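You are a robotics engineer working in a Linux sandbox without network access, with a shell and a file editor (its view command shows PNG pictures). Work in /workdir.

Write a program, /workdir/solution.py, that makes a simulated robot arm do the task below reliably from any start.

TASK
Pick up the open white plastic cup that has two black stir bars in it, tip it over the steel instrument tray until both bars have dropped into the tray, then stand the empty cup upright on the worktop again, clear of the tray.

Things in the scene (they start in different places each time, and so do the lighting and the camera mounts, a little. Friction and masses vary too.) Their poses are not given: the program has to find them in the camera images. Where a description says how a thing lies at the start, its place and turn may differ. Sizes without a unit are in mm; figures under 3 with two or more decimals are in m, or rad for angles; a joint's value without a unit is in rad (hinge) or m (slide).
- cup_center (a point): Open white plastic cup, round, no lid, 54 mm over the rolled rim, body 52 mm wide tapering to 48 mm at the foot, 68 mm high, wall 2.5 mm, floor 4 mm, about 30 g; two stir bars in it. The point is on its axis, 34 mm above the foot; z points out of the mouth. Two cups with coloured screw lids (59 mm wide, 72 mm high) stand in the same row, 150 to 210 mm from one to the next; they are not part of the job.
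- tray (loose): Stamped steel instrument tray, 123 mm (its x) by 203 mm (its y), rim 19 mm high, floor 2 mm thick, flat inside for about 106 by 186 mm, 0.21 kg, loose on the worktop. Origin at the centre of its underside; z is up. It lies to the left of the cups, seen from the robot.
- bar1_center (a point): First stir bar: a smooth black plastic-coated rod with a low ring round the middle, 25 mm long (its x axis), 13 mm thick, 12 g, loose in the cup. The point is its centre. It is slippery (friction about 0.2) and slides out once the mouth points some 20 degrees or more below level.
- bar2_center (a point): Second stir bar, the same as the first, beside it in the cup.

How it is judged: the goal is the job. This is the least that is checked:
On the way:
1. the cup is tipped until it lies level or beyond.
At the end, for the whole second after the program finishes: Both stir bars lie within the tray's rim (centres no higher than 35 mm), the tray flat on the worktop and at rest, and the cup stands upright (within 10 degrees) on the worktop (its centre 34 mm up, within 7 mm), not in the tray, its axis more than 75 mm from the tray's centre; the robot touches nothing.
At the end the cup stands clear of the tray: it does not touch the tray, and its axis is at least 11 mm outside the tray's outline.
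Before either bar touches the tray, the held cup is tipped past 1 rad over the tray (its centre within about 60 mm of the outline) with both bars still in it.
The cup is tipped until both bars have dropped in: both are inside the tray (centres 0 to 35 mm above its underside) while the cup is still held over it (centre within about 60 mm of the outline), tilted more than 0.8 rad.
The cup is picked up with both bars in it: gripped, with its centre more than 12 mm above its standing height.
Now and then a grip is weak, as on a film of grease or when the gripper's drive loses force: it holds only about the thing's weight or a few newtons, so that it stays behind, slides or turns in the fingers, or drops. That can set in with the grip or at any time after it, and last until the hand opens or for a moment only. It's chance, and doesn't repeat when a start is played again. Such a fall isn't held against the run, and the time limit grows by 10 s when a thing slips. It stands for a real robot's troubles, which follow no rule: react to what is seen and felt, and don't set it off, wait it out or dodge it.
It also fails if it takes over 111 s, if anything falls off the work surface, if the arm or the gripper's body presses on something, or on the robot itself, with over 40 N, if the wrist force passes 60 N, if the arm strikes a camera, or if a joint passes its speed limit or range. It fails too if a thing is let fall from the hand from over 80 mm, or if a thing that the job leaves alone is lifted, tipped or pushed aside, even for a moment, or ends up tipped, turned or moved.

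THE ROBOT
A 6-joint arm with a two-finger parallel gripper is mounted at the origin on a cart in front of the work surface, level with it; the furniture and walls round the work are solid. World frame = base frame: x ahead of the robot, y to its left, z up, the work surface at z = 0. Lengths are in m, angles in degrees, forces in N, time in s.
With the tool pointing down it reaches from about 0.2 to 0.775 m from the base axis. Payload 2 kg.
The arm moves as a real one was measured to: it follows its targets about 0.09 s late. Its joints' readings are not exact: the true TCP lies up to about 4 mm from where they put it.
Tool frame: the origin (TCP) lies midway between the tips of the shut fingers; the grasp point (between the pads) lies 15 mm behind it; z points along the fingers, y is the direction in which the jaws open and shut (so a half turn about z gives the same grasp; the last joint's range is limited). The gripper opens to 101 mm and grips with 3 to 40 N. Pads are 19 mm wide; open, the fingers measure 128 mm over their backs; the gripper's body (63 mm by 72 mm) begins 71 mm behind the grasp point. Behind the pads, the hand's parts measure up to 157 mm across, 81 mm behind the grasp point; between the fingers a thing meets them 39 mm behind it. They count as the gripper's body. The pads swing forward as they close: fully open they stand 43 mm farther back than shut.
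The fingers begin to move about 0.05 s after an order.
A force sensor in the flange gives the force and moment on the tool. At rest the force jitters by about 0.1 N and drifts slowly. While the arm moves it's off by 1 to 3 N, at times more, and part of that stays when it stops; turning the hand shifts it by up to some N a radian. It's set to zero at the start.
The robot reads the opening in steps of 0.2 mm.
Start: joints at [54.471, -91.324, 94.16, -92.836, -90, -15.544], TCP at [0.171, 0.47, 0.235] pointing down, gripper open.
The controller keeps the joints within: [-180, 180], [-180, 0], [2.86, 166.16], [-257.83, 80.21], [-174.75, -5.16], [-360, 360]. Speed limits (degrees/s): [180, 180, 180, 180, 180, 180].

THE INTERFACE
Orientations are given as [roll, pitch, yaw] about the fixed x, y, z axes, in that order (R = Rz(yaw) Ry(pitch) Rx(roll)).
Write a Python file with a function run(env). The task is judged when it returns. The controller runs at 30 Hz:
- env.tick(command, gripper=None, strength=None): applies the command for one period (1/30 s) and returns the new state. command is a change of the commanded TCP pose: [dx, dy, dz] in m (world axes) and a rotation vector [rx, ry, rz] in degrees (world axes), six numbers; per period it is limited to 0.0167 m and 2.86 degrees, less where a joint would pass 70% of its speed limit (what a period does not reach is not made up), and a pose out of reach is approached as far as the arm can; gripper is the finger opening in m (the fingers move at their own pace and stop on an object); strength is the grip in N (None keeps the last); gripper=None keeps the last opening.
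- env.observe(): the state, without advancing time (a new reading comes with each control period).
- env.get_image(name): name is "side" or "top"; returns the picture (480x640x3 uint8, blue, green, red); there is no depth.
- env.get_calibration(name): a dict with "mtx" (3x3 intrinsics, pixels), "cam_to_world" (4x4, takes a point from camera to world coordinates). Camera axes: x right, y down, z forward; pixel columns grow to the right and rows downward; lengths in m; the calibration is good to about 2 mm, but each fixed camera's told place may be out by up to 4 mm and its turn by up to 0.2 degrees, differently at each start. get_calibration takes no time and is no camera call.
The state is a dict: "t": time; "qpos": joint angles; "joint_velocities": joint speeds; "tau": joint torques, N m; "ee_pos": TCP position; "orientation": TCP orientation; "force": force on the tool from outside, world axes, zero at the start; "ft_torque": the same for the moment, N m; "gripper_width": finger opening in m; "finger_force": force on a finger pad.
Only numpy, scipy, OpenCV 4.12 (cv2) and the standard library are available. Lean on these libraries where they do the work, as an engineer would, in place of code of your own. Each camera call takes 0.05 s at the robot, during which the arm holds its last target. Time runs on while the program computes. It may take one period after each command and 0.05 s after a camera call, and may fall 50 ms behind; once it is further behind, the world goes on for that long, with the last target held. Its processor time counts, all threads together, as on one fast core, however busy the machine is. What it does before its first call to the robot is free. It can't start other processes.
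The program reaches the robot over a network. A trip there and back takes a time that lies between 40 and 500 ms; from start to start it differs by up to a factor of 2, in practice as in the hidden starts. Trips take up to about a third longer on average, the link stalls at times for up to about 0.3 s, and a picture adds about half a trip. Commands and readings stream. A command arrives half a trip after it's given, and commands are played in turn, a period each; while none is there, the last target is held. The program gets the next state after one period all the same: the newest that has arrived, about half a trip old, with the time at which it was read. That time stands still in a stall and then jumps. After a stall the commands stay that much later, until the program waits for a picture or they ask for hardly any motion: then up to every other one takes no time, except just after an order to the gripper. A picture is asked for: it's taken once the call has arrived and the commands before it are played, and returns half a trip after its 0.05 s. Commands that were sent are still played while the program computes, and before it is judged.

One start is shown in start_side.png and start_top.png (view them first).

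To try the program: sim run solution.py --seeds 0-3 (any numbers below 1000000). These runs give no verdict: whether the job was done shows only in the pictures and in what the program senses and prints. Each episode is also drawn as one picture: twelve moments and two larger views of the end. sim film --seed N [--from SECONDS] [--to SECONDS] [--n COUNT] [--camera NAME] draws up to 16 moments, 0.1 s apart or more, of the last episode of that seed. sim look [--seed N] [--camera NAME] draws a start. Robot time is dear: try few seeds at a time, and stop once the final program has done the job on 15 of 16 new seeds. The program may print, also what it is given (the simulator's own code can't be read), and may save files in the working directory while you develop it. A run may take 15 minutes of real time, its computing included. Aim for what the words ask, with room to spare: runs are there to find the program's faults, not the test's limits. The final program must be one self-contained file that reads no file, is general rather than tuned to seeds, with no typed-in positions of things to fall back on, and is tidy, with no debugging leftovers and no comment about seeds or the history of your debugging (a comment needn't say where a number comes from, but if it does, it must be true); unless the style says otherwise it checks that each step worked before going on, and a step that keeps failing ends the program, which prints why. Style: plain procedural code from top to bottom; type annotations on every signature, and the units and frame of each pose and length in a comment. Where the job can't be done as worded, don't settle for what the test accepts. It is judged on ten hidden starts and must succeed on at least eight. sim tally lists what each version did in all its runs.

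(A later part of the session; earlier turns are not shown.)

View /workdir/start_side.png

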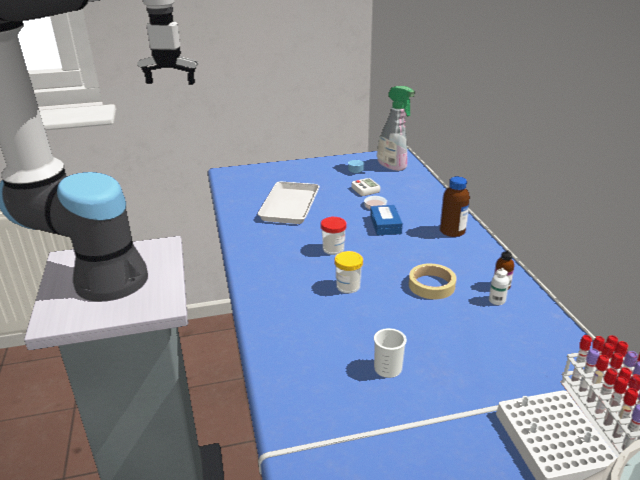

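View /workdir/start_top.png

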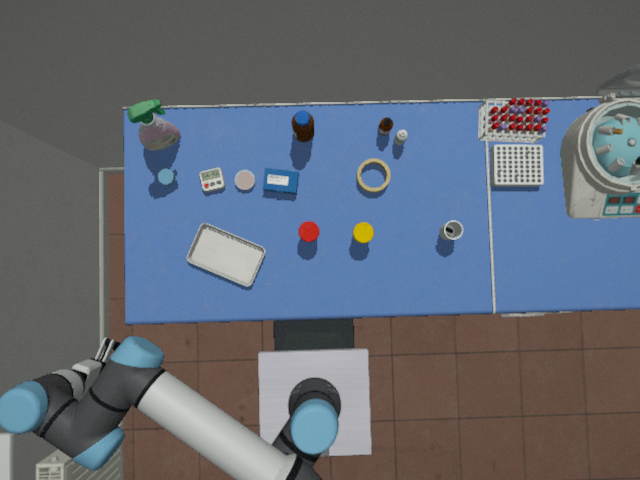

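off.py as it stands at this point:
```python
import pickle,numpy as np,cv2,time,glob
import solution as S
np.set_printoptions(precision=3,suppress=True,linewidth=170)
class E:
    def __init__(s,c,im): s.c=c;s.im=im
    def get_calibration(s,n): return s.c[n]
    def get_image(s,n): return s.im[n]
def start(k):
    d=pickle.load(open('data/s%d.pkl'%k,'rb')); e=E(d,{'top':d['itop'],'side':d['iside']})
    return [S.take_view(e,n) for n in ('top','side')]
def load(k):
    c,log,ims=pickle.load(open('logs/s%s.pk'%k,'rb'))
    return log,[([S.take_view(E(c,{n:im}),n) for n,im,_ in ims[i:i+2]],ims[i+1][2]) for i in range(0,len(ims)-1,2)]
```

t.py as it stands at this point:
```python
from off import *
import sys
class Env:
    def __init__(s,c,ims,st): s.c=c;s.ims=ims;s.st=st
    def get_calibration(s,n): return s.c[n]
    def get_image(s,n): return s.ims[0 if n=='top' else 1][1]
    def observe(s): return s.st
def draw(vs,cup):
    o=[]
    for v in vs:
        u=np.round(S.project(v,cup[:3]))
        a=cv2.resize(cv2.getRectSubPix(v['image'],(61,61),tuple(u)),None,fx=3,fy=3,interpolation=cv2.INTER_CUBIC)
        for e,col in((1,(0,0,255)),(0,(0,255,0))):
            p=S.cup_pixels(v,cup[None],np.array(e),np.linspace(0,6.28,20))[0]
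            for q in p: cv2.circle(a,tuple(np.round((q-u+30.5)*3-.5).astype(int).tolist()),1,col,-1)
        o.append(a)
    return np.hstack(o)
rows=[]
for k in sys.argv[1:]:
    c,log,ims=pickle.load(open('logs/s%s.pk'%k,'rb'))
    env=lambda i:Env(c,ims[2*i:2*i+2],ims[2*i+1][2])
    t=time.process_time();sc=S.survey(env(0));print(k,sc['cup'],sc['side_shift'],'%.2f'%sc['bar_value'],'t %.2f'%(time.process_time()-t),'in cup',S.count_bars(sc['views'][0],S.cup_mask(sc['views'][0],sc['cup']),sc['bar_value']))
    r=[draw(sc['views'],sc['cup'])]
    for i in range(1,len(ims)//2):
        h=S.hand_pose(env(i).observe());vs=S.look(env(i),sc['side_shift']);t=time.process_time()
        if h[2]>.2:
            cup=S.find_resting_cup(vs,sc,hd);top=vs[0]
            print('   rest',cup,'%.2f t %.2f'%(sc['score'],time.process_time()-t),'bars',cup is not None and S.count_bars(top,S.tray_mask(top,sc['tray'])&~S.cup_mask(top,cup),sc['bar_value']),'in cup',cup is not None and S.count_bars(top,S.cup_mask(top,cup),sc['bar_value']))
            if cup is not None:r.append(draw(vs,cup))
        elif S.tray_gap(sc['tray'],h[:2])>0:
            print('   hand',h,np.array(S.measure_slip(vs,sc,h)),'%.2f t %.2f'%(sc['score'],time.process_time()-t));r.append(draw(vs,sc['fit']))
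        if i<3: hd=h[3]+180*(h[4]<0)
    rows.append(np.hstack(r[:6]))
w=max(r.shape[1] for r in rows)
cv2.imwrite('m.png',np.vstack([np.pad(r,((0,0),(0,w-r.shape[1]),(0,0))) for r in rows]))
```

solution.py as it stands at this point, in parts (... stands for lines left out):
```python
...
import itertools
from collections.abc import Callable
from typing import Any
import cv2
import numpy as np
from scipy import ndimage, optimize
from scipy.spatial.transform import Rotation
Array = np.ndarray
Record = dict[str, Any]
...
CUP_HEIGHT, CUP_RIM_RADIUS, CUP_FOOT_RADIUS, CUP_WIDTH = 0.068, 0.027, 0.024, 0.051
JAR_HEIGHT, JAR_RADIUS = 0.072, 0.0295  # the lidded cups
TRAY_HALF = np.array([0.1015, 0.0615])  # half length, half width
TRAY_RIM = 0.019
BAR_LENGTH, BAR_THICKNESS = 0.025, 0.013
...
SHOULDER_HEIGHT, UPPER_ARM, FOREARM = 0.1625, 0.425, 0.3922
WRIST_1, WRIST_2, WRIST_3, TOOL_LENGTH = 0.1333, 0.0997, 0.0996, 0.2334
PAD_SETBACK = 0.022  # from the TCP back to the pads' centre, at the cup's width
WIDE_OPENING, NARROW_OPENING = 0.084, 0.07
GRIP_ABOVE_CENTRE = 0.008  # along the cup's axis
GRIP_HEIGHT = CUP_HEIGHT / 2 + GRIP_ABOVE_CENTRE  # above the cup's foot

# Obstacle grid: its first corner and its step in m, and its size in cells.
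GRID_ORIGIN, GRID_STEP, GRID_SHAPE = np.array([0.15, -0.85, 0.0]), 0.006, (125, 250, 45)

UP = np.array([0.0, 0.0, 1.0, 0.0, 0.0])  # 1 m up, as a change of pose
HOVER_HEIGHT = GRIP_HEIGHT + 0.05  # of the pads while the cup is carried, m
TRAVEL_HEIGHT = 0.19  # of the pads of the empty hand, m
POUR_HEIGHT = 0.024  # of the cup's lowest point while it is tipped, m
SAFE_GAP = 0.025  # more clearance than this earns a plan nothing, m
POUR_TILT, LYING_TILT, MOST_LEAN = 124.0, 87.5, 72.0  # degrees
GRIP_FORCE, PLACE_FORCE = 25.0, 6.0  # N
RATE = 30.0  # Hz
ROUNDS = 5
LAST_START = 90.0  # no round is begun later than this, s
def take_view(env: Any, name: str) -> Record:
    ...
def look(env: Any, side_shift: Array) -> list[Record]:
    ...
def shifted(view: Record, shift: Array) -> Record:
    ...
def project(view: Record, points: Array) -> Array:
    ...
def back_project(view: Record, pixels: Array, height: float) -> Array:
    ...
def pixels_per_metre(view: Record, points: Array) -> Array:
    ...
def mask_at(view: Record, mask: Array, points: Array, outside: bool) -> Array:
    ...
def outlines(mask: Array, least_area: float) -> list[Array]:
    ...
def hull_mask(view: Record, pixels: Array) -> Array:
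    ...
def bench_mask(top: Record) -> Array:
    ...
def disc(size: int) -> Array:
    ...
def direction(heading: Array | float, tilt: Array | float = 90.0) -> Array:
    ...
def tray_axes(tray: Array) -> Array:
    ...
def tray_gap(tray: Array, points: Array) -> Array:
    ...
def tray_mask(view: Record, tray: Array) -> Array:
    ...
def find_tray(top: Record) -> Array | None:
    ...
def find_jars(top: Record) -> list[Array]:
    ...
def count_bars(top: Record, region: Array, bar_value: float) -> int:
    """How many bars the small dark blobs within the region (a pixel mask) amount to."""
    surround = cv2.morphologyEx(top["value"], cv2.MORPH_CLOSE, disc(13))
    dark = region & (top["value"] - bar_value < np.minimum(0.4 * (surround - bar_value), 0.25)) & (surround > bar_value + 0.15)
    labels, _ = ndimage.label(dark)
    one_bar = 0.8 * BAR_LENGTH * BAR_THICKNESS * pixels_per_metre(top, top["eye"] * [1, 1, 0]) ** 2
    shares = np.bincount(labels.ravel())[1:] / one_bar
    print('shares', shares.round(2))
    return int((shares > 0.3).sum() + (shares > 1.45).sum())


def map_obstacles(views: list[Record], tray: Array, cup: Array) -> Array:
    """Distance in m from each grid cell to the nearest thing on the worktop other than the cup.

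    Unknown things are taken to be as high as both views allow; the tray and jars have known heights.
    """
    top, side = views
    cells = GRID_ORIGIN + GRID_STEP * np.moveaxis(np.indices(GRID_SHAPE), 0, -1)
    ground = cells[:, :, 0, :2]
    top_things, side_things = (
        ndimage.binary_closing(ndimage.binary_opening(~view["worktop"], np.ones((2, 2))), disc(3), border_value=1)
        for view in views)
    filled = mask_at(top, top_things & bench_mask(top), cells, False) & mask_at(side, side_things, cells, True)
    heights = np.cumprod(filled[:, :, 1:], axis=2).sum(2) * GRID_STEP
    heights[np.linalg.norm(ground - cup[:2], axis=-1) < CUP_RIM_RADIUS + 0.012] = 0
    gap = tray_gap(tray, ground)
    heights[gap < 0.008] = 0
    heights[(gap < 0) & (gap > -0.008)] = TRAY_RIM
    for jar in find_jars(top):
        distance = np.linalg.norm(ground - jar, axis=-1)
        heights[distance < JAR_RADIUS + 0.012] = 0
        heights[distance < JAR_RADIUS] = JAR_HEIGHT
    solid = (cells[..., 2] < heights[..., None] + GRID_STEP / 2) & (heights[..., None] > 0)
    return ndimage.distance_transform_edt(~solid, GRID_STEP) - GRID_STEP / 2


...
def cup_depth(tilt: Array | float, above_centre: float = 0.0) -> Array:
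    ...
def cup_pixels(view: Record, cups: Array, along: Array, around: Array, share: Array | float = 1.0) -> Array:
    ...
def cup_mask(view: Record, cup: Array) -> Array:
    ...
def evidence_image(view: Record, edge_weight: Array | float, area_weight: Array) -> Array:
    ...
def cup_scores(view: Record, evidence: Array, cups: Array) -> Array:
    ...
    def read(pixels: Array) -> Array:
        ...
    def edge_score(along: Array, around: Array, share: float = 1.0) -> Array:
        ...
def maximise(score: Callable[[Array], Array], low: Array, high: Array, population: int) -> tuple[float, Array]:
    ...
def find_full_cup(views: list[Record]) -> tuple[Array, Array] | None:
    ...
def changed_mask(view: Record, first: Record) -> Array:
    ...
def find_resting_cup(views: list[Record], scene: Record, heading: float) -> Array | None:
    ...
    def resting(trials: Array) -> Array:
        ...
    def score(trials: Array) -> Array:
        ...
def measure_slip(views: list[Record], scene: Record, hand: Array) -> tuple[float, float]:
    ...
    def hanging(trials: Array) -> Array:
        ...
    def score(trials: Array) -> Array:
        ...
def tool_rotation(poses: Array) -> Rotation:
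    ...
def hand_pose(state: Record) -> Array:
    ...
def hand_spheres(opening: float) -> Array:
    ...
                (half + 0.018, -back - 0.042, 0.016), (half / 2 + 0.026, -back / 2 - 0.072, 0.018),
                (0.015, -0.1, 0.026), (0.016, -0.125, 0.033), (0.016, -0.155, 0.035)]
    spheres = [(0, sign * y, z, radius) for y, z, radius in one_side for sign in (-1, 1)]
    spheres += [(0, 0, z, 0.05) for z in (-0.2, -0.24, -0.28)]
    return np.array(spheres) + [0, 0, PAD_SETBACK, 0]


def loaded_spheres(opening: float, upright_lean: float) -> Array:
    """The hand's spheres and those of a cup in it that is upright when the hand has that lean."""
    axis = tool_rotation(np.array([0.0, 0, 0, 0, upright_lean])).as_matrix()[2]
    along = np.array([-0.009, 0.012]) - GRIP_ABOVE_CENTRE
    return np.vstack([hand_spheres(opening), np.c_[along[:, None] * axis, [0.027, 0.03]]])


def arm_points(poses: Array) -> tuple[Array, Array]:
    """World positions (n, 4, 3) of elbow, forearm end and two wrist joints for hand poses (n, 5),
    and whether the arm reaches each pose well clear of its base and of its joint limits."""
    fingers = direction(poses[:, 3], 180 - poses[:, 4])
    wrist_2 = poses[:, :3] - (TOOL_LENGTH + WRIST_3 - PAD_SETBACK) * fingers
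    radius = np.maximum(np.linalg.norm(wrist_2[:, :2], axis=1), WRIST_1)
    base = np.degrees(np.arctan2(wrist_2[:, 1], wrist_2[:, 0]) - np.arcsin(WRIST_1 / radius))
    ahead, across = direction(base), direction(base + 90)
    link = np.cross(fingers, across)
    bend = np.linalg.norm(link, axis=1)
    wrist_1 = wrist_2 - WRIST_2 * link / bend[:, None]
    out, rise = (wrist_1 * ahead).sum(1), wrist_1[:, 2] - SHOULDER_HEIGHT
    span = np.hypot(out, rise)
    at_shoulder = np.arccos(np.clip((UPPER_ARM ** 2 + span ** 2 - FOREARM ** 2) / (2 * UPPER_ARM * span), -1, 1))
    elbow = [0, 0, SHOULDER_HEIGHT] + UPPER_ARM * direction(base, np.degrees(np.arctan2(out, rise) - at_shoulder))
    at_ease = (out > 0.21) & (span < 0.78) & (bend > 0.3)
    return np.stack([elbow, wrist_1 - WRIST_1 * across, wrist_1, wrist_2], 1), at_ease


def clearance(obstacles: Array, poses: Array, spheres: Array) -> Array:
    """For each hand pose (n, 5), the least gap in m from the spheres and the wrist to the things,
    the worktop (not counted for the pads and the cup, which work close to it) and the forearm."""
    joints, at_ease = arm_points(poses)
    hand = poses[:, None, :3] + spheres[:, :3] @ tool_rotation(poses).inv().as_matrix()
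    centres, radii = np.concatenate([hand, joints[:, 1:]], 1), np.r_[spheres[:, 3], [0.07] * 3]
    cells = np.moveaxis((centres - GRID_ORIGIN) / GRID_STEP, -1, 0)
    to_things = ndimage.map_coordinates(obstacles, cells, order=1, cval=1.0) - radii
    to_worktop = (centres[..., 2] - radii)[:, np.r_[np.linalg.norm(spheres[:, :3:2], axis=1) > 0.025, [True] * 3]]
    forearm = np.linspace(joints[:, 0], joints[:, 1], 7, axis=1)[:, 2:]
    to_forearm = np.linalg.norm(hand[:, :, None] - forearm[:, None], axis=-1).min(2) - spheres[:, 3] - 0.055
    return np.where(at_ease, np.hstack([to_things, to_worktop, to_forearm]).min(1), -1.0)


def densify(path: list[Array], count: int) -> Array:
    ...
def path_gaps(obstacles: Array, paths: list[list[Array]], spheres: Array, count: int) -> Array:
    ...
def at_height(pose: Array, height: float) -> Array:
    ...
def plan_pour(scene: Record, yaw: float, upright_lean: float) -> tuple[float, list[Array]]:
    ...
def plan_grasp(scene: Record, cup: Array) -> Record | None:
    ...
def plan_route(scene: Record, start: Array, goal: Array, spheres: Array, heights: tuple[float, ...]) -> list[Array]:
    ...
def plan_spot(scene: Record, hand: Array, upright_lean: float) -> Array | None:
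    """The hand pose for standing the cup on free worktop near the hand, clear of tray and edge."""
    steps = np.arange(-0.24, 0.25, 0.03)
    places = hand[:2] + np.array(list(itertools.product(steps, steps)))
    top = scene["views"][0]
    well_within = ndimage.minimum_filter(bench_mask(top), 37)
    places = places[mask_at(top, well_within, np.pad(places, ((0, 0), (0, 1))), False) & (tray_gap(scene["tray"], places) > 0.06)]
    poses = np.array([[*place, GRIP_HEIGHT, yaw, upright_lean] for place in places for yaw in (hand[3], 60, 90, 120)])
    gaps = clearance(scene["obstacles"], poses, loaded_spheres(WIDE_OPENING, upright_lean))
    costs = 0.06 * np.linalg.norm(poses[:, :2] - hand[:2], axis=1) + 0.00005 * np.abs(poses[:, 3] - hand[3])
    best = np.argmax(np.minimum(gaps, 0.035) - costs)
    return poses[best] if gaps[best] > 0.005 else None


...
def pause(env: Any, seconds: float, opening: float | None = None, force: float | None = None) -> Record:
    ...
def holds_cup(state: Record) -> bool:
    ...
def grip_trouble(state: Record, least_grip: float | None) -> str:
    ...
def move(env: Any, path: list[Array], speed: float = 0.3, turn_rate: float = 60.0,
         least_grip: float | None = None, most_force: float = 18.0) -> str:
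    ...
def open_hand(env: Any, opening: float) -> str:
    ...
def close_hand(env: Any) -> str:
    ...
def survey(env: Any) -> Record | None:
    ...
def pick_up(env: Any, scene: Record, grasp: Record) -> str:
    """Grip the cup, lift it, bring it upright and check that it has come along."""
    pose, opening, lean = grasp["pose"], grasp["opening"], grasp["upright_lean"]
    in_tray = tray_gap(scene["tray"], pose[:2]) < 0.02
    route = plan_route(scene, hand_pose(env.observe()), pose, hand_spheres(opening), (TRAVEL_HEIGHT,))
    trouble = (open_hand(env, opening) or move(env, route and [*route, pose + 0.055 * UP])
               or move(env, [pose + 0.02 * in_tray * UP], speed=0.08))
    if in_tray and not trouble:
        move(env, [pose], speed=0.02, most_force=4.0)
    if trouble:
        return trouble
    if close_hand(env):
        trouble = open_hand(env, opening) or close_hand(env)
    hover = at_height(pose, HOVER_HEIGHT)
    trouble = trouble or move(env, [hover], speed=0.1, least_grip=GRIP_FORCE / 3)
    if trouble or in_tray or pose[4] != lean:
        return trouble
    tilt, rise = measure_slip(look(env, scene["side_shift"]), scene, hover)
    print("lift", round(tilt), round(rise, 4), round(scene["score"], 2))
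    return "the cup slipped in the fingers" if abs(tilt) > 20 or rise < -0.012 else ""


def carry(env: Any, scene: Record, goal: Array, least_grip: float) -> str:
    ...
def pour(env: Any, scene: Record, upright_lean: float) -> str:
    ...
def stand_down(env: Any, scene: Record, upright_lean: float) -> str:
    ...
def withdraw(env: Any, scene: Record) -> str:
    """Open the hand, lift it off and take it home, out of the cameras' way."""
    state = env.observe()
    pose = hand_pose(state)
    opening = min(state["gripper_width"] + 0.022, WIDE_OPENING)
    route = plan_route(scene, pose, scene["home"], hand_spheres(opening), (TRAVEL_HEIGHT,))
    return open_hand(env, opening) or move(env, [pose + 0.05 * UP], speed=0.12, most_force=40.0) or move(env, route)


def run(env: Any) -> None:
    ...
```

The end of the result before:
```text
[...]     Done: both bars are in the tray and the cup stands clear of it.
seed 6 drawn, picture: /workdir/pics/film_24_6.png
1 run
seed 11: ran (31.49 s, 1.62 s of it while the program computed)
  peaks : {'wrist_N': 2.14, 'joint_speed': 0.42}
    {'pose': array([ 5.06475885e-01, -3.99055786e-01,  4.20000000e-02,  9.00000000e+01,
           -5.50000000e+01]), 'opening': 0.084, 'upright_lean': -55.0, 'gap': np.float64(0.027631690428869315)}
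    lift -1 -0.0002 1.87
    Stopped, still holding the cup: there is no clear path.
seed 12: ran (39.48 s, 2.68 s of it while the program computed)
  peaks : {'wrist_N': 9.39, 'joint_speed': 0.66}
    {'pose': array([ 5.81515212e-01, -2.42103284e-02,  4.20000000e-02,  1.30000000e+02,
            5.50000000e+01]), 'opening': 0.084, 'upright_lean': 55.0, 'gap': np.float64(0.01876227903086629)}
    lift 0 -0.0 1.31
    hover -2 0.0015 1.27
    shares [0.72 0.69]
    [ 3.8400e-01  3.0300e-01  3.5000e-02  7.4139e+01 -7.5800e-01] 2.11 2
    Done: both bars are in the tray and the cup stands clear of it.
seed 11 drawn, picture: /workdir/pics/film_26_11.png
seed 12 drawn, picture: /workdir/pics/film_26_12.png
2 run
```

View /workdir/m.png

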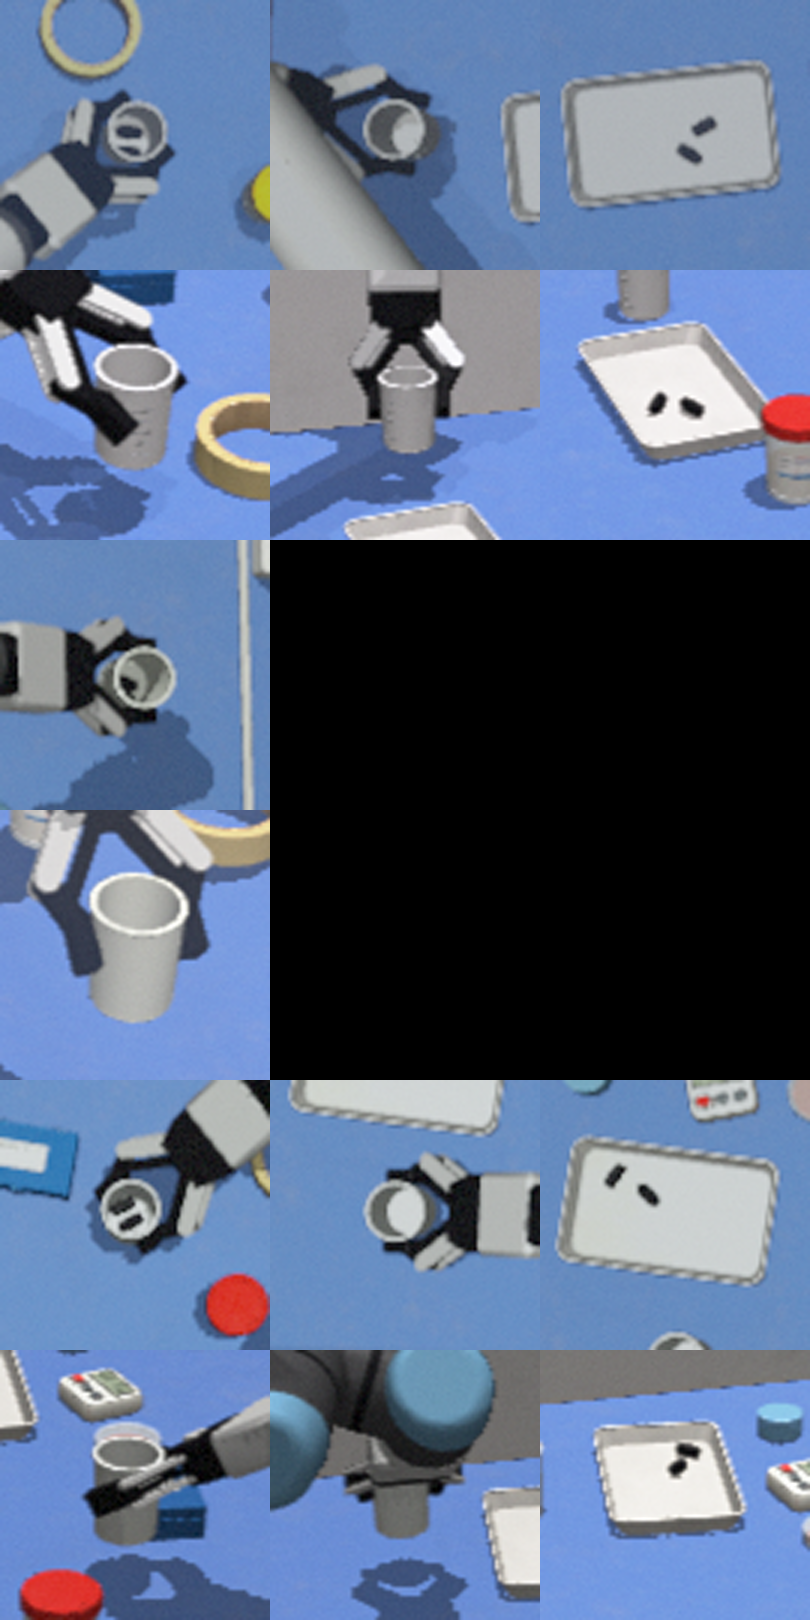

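```bash
cd /workdir; cat > t3.py <<'E'
exec(open('t.py').read().split('rows=[]')[0])
c,log,ims=pickle.load(open('logs/s11.pk','rb'))
sc=S.survey(Env(c,ims[:2],ims[1][2]));h=S.hand_pose(log[-1][0]);sp=S.plan_spot(sc,h,-55);print(h,sp,sc['tray'],S.find_jars(sc['views'][0]))
P=np.linspace(h,S.at_height(sp,h[2]),8);print(S.clearance(sc['obstacles'],P,S.loaded_spheres(.051,-55)),S.arm_points(P)[1])
hm=(sc['obstacles']<0).sum(2)*6;cv2.imwrite('m.png',cv2.resize(cv2.applyColorMap(np.clip(hm*1.3,0,255).astype(np.uint8)[::-1,::-1],cv2.COLORMAP_JET),None,fx=5,fy=5,interpolation=0))
E
python3 t3.py
```

View /workdir/m.png

```text
[  0.496   0.209   0.092  70.06  -54.901] [  0.496   0.359   0.042  70.06  -55.   ] [ 0.486  0.182 72.18 ] [array([ 0.445, -0.03 ]), array([ 0.527, -0.17 ])]
[ 0.045  0.043  0.033  0.027  0.028  0.034  0.045 -1.   ] [ True  True  True  True  True  True  True False]
```

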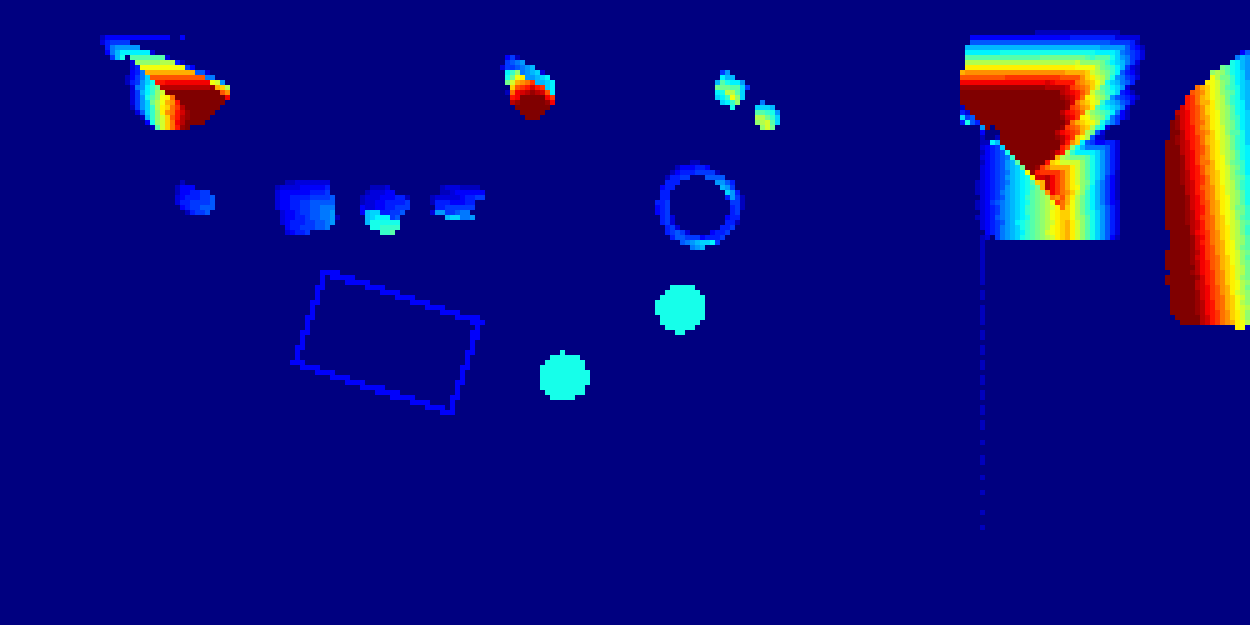

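```bash
cd /workdir; cat > t4.py <<'E'
from off import *
rows=[]
for k in (11,6,9,12,7,'20c'):
    log,L=load(k);r=[]
    for v in L[0][0]:
        h,s,_=cv2.split(cv2.cvtColor(cv2.GaussianBlur(v['image'].astype(np.float32),(0,0),1.0),cv2.COLOR_BGR2HSV));h=h/2
        m=v['worktop'];dh=h-np.median(h[m]);ds=s/np.median(s[m])
        u=S.project(v,np.array([[.635,.06,.015],[.65,.105,.02]])).astype(int)
        print(k,np.percentile(dh[m],[1,5,95,99]),np.percentile(ds[m],[1,5,95,99]),'box',dh[u[0,1],u[0,0]],ds[u[0,1],u[0,0]])
        x,y=u[1];c=np.s_[y-60:y+90,x-130:x+100]
        new=(dh<-2.5)|(dh>5)|(ds>1.22)|(ds<.65)
        r+=[v['image'][c],np.dstack([~m[c],new[c],new[c]]).astype(np.uint8)*255]
    rows.append(np.hstack(r))
cv2.imwrite('m.png',cv2.resize(np.vstack(rows),None,fx=1.7,fy=1.7))
E
python3 t4.py
```

View /workdir/m.png

```text
11 [-0.552 -0.353  0.606  1.351] [0.674 0.922 1.042 1.085] box -15.920967 0.06974204
11 [-0.683 -0.38   0.548  1.11 ] [0.655 0.893 1.04  1.053] box -2.5074768 1.2233958
6 [-0.465 -0.299  0.438  1.433] [0.709 0.927 1.031 1.044] box -2.4532318 0.657256
6 [-0.511 -0.349  0.471  1.127] [0.67  0.934 1.025 1.037] box -3.61895 1.4153929
9 [-0.472 -0.296  0.442  1.346] [0.688 0.921 1.029 1.067] box -3.8779068 1.2611034
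9 [-0.546 -0.35   0.546  1.328] [0.691 0.933 1.03  1.045] box -2.8808136 1.3511472
12 [-0.544 -0.351  0.391  1.23 ] [0.692 0.924 1.026 1.039] box -3.4972 0.9980087
12 [-0.421 -0.304  0.399  0.789] [0.682 0.934 1.023 1.032] box -3.019905 0.75929564
7 [-0.535 -0.328  0.414  1.09 ] [0.7   0.926 1.029 1.045] box -3.338684 0.5604037
7 [-0.828 -0.696  0.671  1.4  ] [0.683 0.925 1.041 1.06 ] box -1.6571045 1.2740865
20c [-0.697 -0.421  0.462  1.057] [0.676 0.903 1.035 1.076] box -49.4867 0.046393417
20c [-0.449 -0.289  0.347  0.729] [0.649 0.928 1.023 1.031] box -4.011093 1.3905574
```

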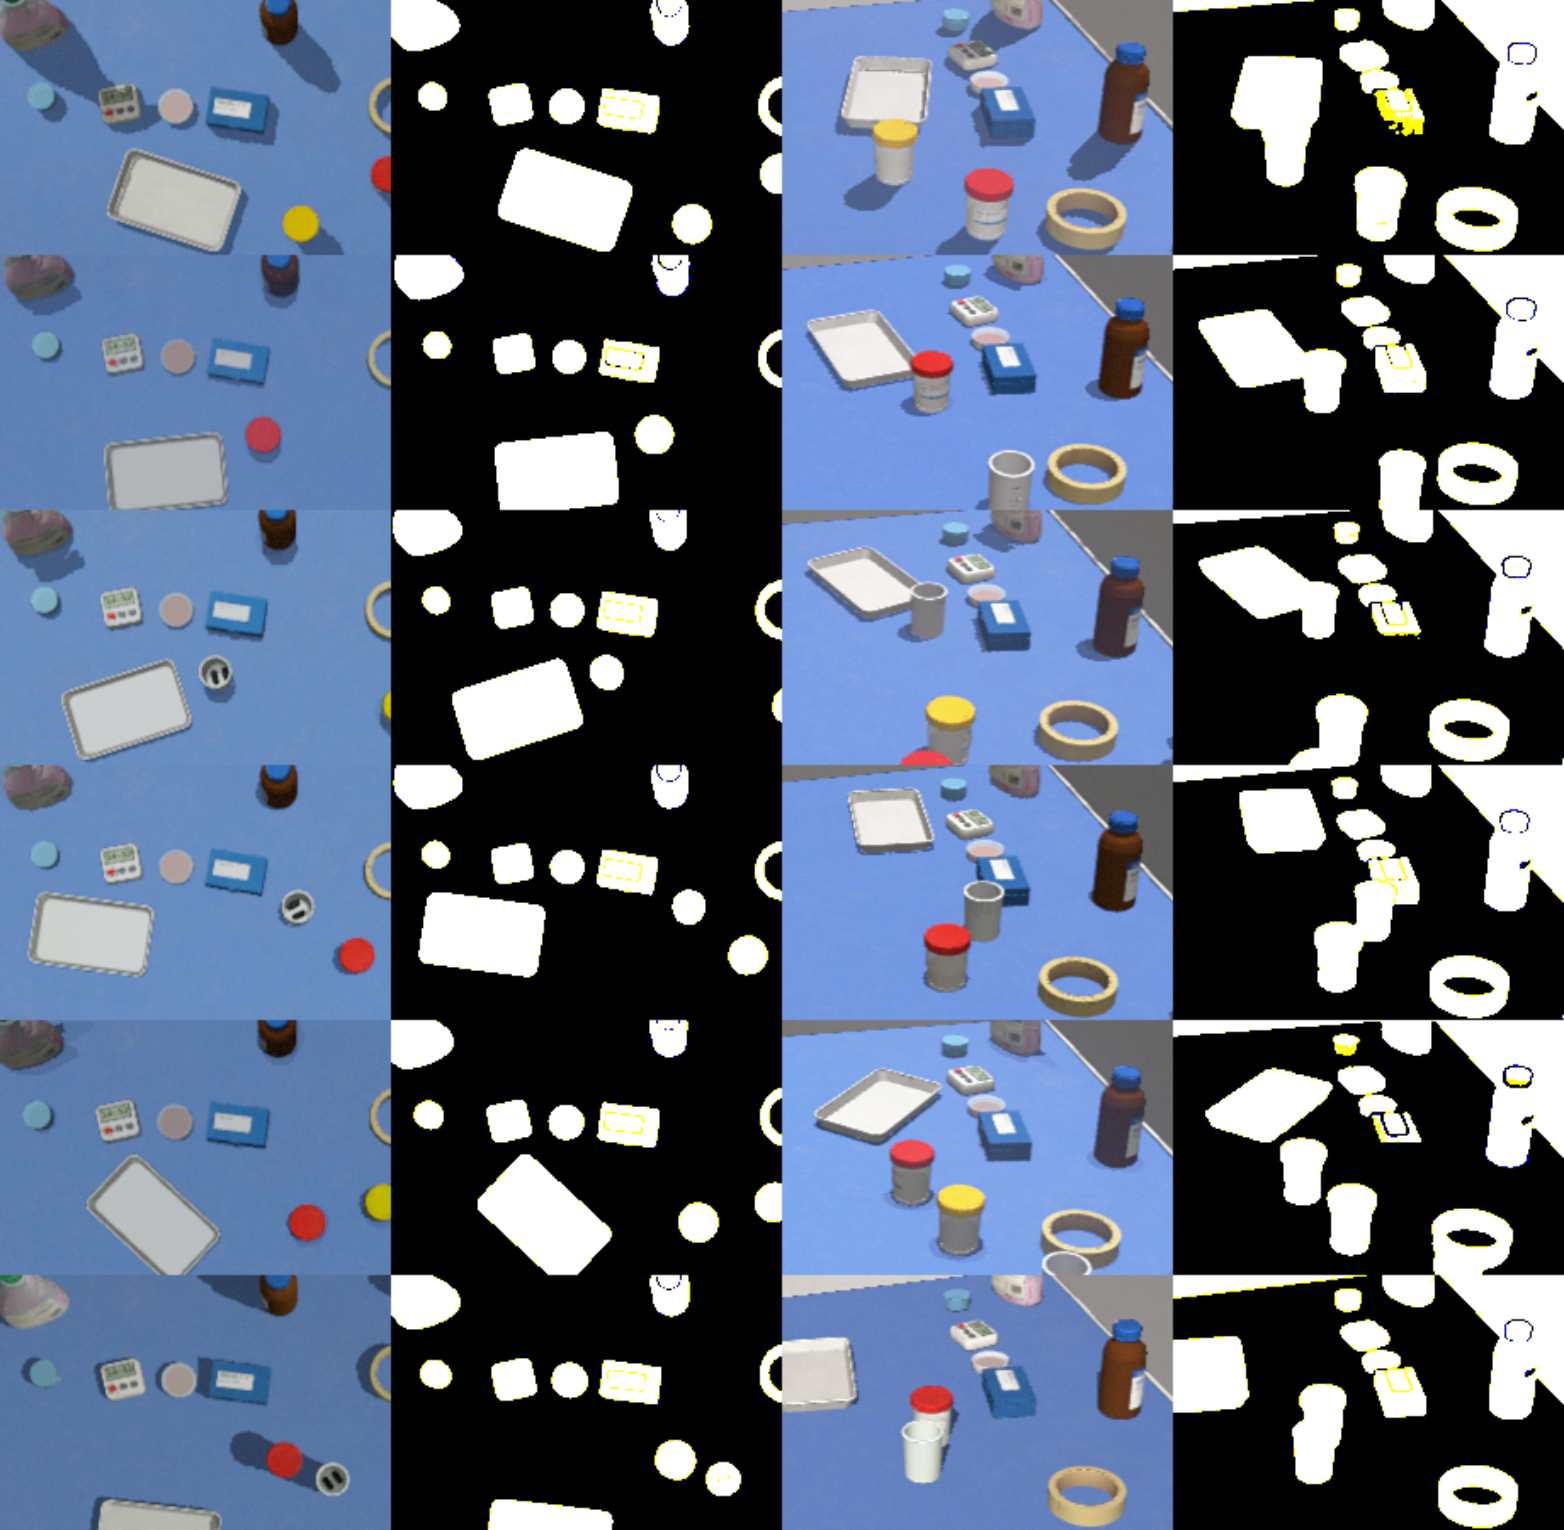

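```bash
cd /workdir; python3 - <<'E'
s=open('solution.py').read()
def rep(a,b,n=1):
    global s
    assert s.count(a)==n,a
    s=s.replace(a,b)
rep('''    filled = mask_at(top, top_things & bench_mask(top), cells, False) & mask_at(side, side_things, cells, True)
    heights = np.cumprod(filled[:, :, 1:], axis=2).sum(2) * GRID_STEP
''','''    top_things &= bench_mask(top)
    filled = mask_at(top, top_things, cells, False) & mask_at(side, side_things, cells, True)
    broad = mask_at(top, ndimage.binary_opening(top_things, disc(7)), cells[:, :, 4], False)
    heights = np.maximum(np.cumprod(filled[:, :, 1:], axis=2).sum(2) * GRID_STEP, LEAST_HEIGHT * broad)
''')
rep('''    Unknown things are taken to be as high as both views allow; the tray and jars have known heights.
''','''    The tray and the jars have known heights. Other things are taken to be as high as both views
    allow, and broad ones at least LEAST_HEIGHT, since glare can hide blue things from the side.
''')
rep('''(125, 250, 45)
''','''(125, 250, 45)
LEAST_HEIGHT = 0.036  # assumed for a thing of unknown size, m
''')
rep("< CUP_RIM_RADIUS + 0.012] = 0","< CUP_RIM_RADIUS + 0.018] = 0")
rep("JAR_RADIUS + 0.012] = 0","JAR_RADIUS + 0.018] = 0")
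rep('''    and whether the arm reaches each pose well clear of its base and of its joint limits."""''','''    and the room in m that each leaves to the arm's base, its full stretch and its wrist's limits."""''')
rep('''    at_ease = (out > 0.21) & (span < 0.78) & (bend > 0.3)
''','''    room = np.min([0.5 * (out - 0.19), 0.8 - span, 0.2 * (bend - 0.2)], axis=0)
''')
rep("wrist_2], 1), at_ease","wrist_2], 1), room")
rep("joints, at_ease = arm","joints, room = arm")
rep("np.where(at_ease, np.hstack([to_things, to_worktop, to_forearm]).min(1), -1.0)","np.c_[to_things, to_worktop, to_forearm, room].min(1)")
rep('''    poses = np.array([[*place, GRIP_HEIGHT, yaw, upright_lean] for place in places for yaw in (hand[3], 60, 90, 120)])
    gaps = clearance(scene["obstacles"], poses, loaded_spheres(WIDE_OPENING, upright_lean))
''','''    poses = np.array([[*place, GRIP_HEIGHT, yaw, upright_lean] for place in places for yaw in (hand[3], 60, 90, 120)])
    columns = [[pose, at_height(pose, TRAVEL_HEIGHT)] for pose in poses]
    gaps = path_gaps(scene["obstacles"], columns, loaded_spheres(WIDE_OPENING, upright_lean), 3)
''')
rep("(TRAVEL_HEIGHT,)","(TRAVEL_HEIGHT, TRAVEL_HEIGHT + 0.06)",2)
rep("one_bar = 0.8 *","one_bar = 0.6 *")
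rep("(shares > 0.3).sum() + (shares > 1.45).sum()","(shares > 0.4).sum() + (shares > 1.5).sum()")
open('solution.py','w').write(s)
E
cat > t5.py <<'E'
exec(open('t.py').read().split('rows=[]')[0])
from scipy import ndimage as N
rng=np.random.default_rng(int(sys.argv[1]))
c,log,ims=pickle.load(open('logs/s%s.pk'%sys.argv[2],'rb'));sc=S.survey(Env(c,ims[:2],ims[1][2]))
H=(sc['obstacles']<0).sum(2)*.006-.006;H[H<0]=0
g=S.GRID_ORIGIN[:2]+.006*np.moveaxis(np.indices(H.shape),0,-1)
H[S.tray_gap(sc['tray'],g)<.01]=0
for j in S.find_jars(sc['views'][0]):H[np.linalg.norm(g-j,axis=-1)<.04]=0
D=N.distance_transform_edt(H==0,.006);z=np.arange(45)*.006
def rate(path,speed,turn):
    m=0
    for a,b in zip(path,path[1:]):
        T=max(np.linalg.norm((b-a)[:3])/speed,np.linalg.norm((b-a)[3:])/turn)
        if T<.1: continue
        P=np.linspace(a,b,20);J=S.arm_points(P)[0];q1=np.unwrap(np.arctan2(J[:,1,1],J[:,1,0]))
        sp=np.linalg.norm(J[:,1]-[0,0,.1625],axis=1);q3=np.arccos((sp**2-.425**2-.3922**2)/(2*.425*.3922))
        L=J[:,3]-J[:,2];q4=np.unwrap(np.arctan2(L[:,2],L[:,0]*np.cos(q1)+L[:,1]*np.sin(q1)))
        m=max(m,np.degrees(np.abs(np.diff([q1,q3,q4]))).max()/(T/19))
    return m
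res=[]
for it in range(60):
    while 1:
        tray=np.array([rng.uniform(.35,.53),rng.uniform(.16,.36),rng.uniform(42,138)])
        if D[S.tray_gap(tray,g)<0].min()<.01: continue
        P=np.c_[rng.uniform(.41,.63,3),np.array([.03,-.15,-.34])+rng.uniform(-.11,.09,3)]
        ii=((P-S.GRID_ORIGIN[:2])/.006).round().astype(int)
        if min(np.linalg.norm(P[i]-P[i-1]) for i in range(3))>.08 and D[ii[:,0],ii[:,1]].min()>.042 and S.tray_gap(tray,P).min()>.042:break
    rng.shuffle(P);h=H.copy();t=S.tray_gap(tray,g);h[(t<0)&(t>-.008)]=.019
    for j in P[1:]:h[np.linalg.norm(g-j,axis=-1)<.0295]=.072
    sc['obstacles']=ob=N.distance_transform_edt(~((z<h[...,None]+.003)&(h[...,None]>0)),.006)-.003;sc['tray']=tray
    def chain(cup):
        gr=S.plan_grasp(sc,cup)
        if gr is None: return 'grasp'
        p,L=gr['pose'],gr['upright_lean'];HH=(S.HOVER_HEIGHT,S.HOVER_HEIGHT+.06)
        r0=S.plan_route(sc,sc['home'],p,S.hand_spheres(.084),(.19,.25))
        if not r0:return 'r0'
        g1,pp=S.plan_pour(sc,p[3],L)
        if g1<.003:return 'pour'
        ld=S.loaded_spheres(.051,L);r1=S.plan_route(sc,S.at_height(p,.092),pp[0],ld,HH)
        if not r1:return 'r1'
        b=S.at_height(pp[0],.092);sp=S.plan_spot(sc,b,L)
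        if sp is None:return 'spot'
        r2=S.plan_route(sc,b,sp,ld,HH);r3=S.plan_route(sc,sp,sc['home'],S.hand_spheres(.072),(.19,.25))
        if not(r2 and r3):return 'r23'
        return [gr['gap'],g1,S.path_gaps(ob,[r1],ld,30)[0],S.path_gaps(ob,[r2],ld,30)[0],r1[0][2],L,abs(np.cos(np.radians(pp[0][3]-tray[2]))),max(rate(r0,.3,60),rate(r3,.3,60)),max(rate(r1,.2,60),rate(pp,.1,60))]
    r=chain(np.r_[P[0],.034,0,0])
    if isinstance(r,str) or min(r[:4])<.009 or max(r[7:])>120: print(r if isinstance(r,str) else np.array(r),tray,P.ravel())
    if not isinstance(r,str):res.append(r)
    r=chain(np.r_[tray[:2]+rng.uniform(-1,1,2)*[.05,.025]@S.tray_axes(tray),.027,tray[2]+rng.uniform(-35,35)+180*rng.integers(2),87.5])
    if isinstance(r,str):print('  lying:',r,tray)
print(np.percentile(res,[0,10,50,90,100],axis=0))
E
export OMP_NUM_THREADS=1 OPENBLAS_NUM_THREADS=1; python3 t5.py 0 11 >a.txt & python3 t5.py 1 6 > b.txt; wait; cat a.txt b.txt
```

```text
[  0.029   0.019   0.027   0.027   0.092 -48.      0.989  51.714 122.27 ] [ 0.451  0.218 81.638] [ 0.621 -0.331  0.548 -0.149  0.59  -0.006]
[  0.025   0.018   0.027   0.027   0.092 -48.      0.958  53.272 145.276] [ 0.47   0.313 73.359] [ 0.598 -0.02   0.549 -0.4    0.41  -0.134]
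  lying: r0 [ 0.352  0.192 70.207]
[  0.041   0.021   0.021   0.027   0.092  55.      0.999 124.237  88.03 ] [  0.473   0.348 102.392] [ 0.58  -0.319  0.46   0.062  0.533 -0.192]
  lying: r0 [ 0.425  0.238 54.99 ]
  lying: r0 [ 0.353  0.193 93.824]
[  0.028   0.018   0.026   0.027   0.092 -48.      0.953  53.286 146.013] [ 0.417  0.299 72.418] [ 0.583 -0.403  0.527 -0.021  0.553 -0.249]
[  0.025   0.02    0.026   0.027   0.092 -48.      0.997  73.765 145.543] [ 0.44   0.226 75.352] [ 0.621 -0.019  0.446 -0.131  0.429 -0.396]
[[  0.018   0.015   0.012   0.017   0.092 -55.      0.806  39.649  65.125]
 [  0.024   0.016   0.02    0.023   0.092 -55.      0.938  43.076  73.381]
 [  0.026   0.02    0.022   0.027   0.092 -55.      0.99   56.812  93.411]
 [  0.034   0.022   0.027   0.027   0.092 -37.7     0.999  84.062 114.154]
 [  0.041   0.023   0.035   0.027   0.152  55.      1.    124.237 146.013]]
[  0.026   0.018   0.029   0.027   0.152 -48.      0.973  51.657 125.104] [  0.368   0.255 103.389] [ 0.627 -0.097  0.494 -0.02   0.499 -0.357]
[  0.028   0.018   0.016   0.027   0.092  55.      0.962 130.025  97.51 ] [  0.49    0.346 125.854] [ 0.584 -0.255  0.44   0.004  0.559 -0.416]
[  0.025   0.021   0.025   0.027   0.092 -48.      0.991  57.499 132.03 ] [ 0.445  0.249 97.72 ] [ 0.519 -0.292  0.458 -0.157  0.589 -0.06 ]
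grasp [ 0.518  0.35  88.672] [ 0.595 -0.259  0.573 -0.363  0.422  0.114]
[ 0.027  0.016  0.007  0.016  0.092 55.     0.992 92.345 70.972] [ 0.445  0.273 62.603] [ 0.489 -0.26   0.575 -0.251  0.48   0.071]
[  0.026   0.019   0.034   0.027   0.152  55.      0.99  128.923  87.514] [ 0.512  0.26  97.996] [ 0.618 -0.313  0.414 -0.149  0.528 -0.05 ]
[  0.041   0.018   0.027   0.027   0.092  55.      0.953 120.742  72.585] [ 0.476  0.334 52.291] [ 0.429 -0.092  0.533 -0.356  0.513 -0.017]
[[  0.022   0.013   0.007   0.016   0.092 -55.      0.762  37.653  63.064]
 [  0.024   0.016   0.018   0.027   0.092 -55.      0.876  47.349  69.722]
 [  0.026   0.019   0.022   0.027   0.092 -55.      0.985  59.389  91.464]
 [  0.034   0.021   0.027   0.027   0.092  55.      0.999  93.838 112.202]
 [  0.041   0.023   0.038   0.027   0.152  55.      1.    130.025 132.03 ]]
```

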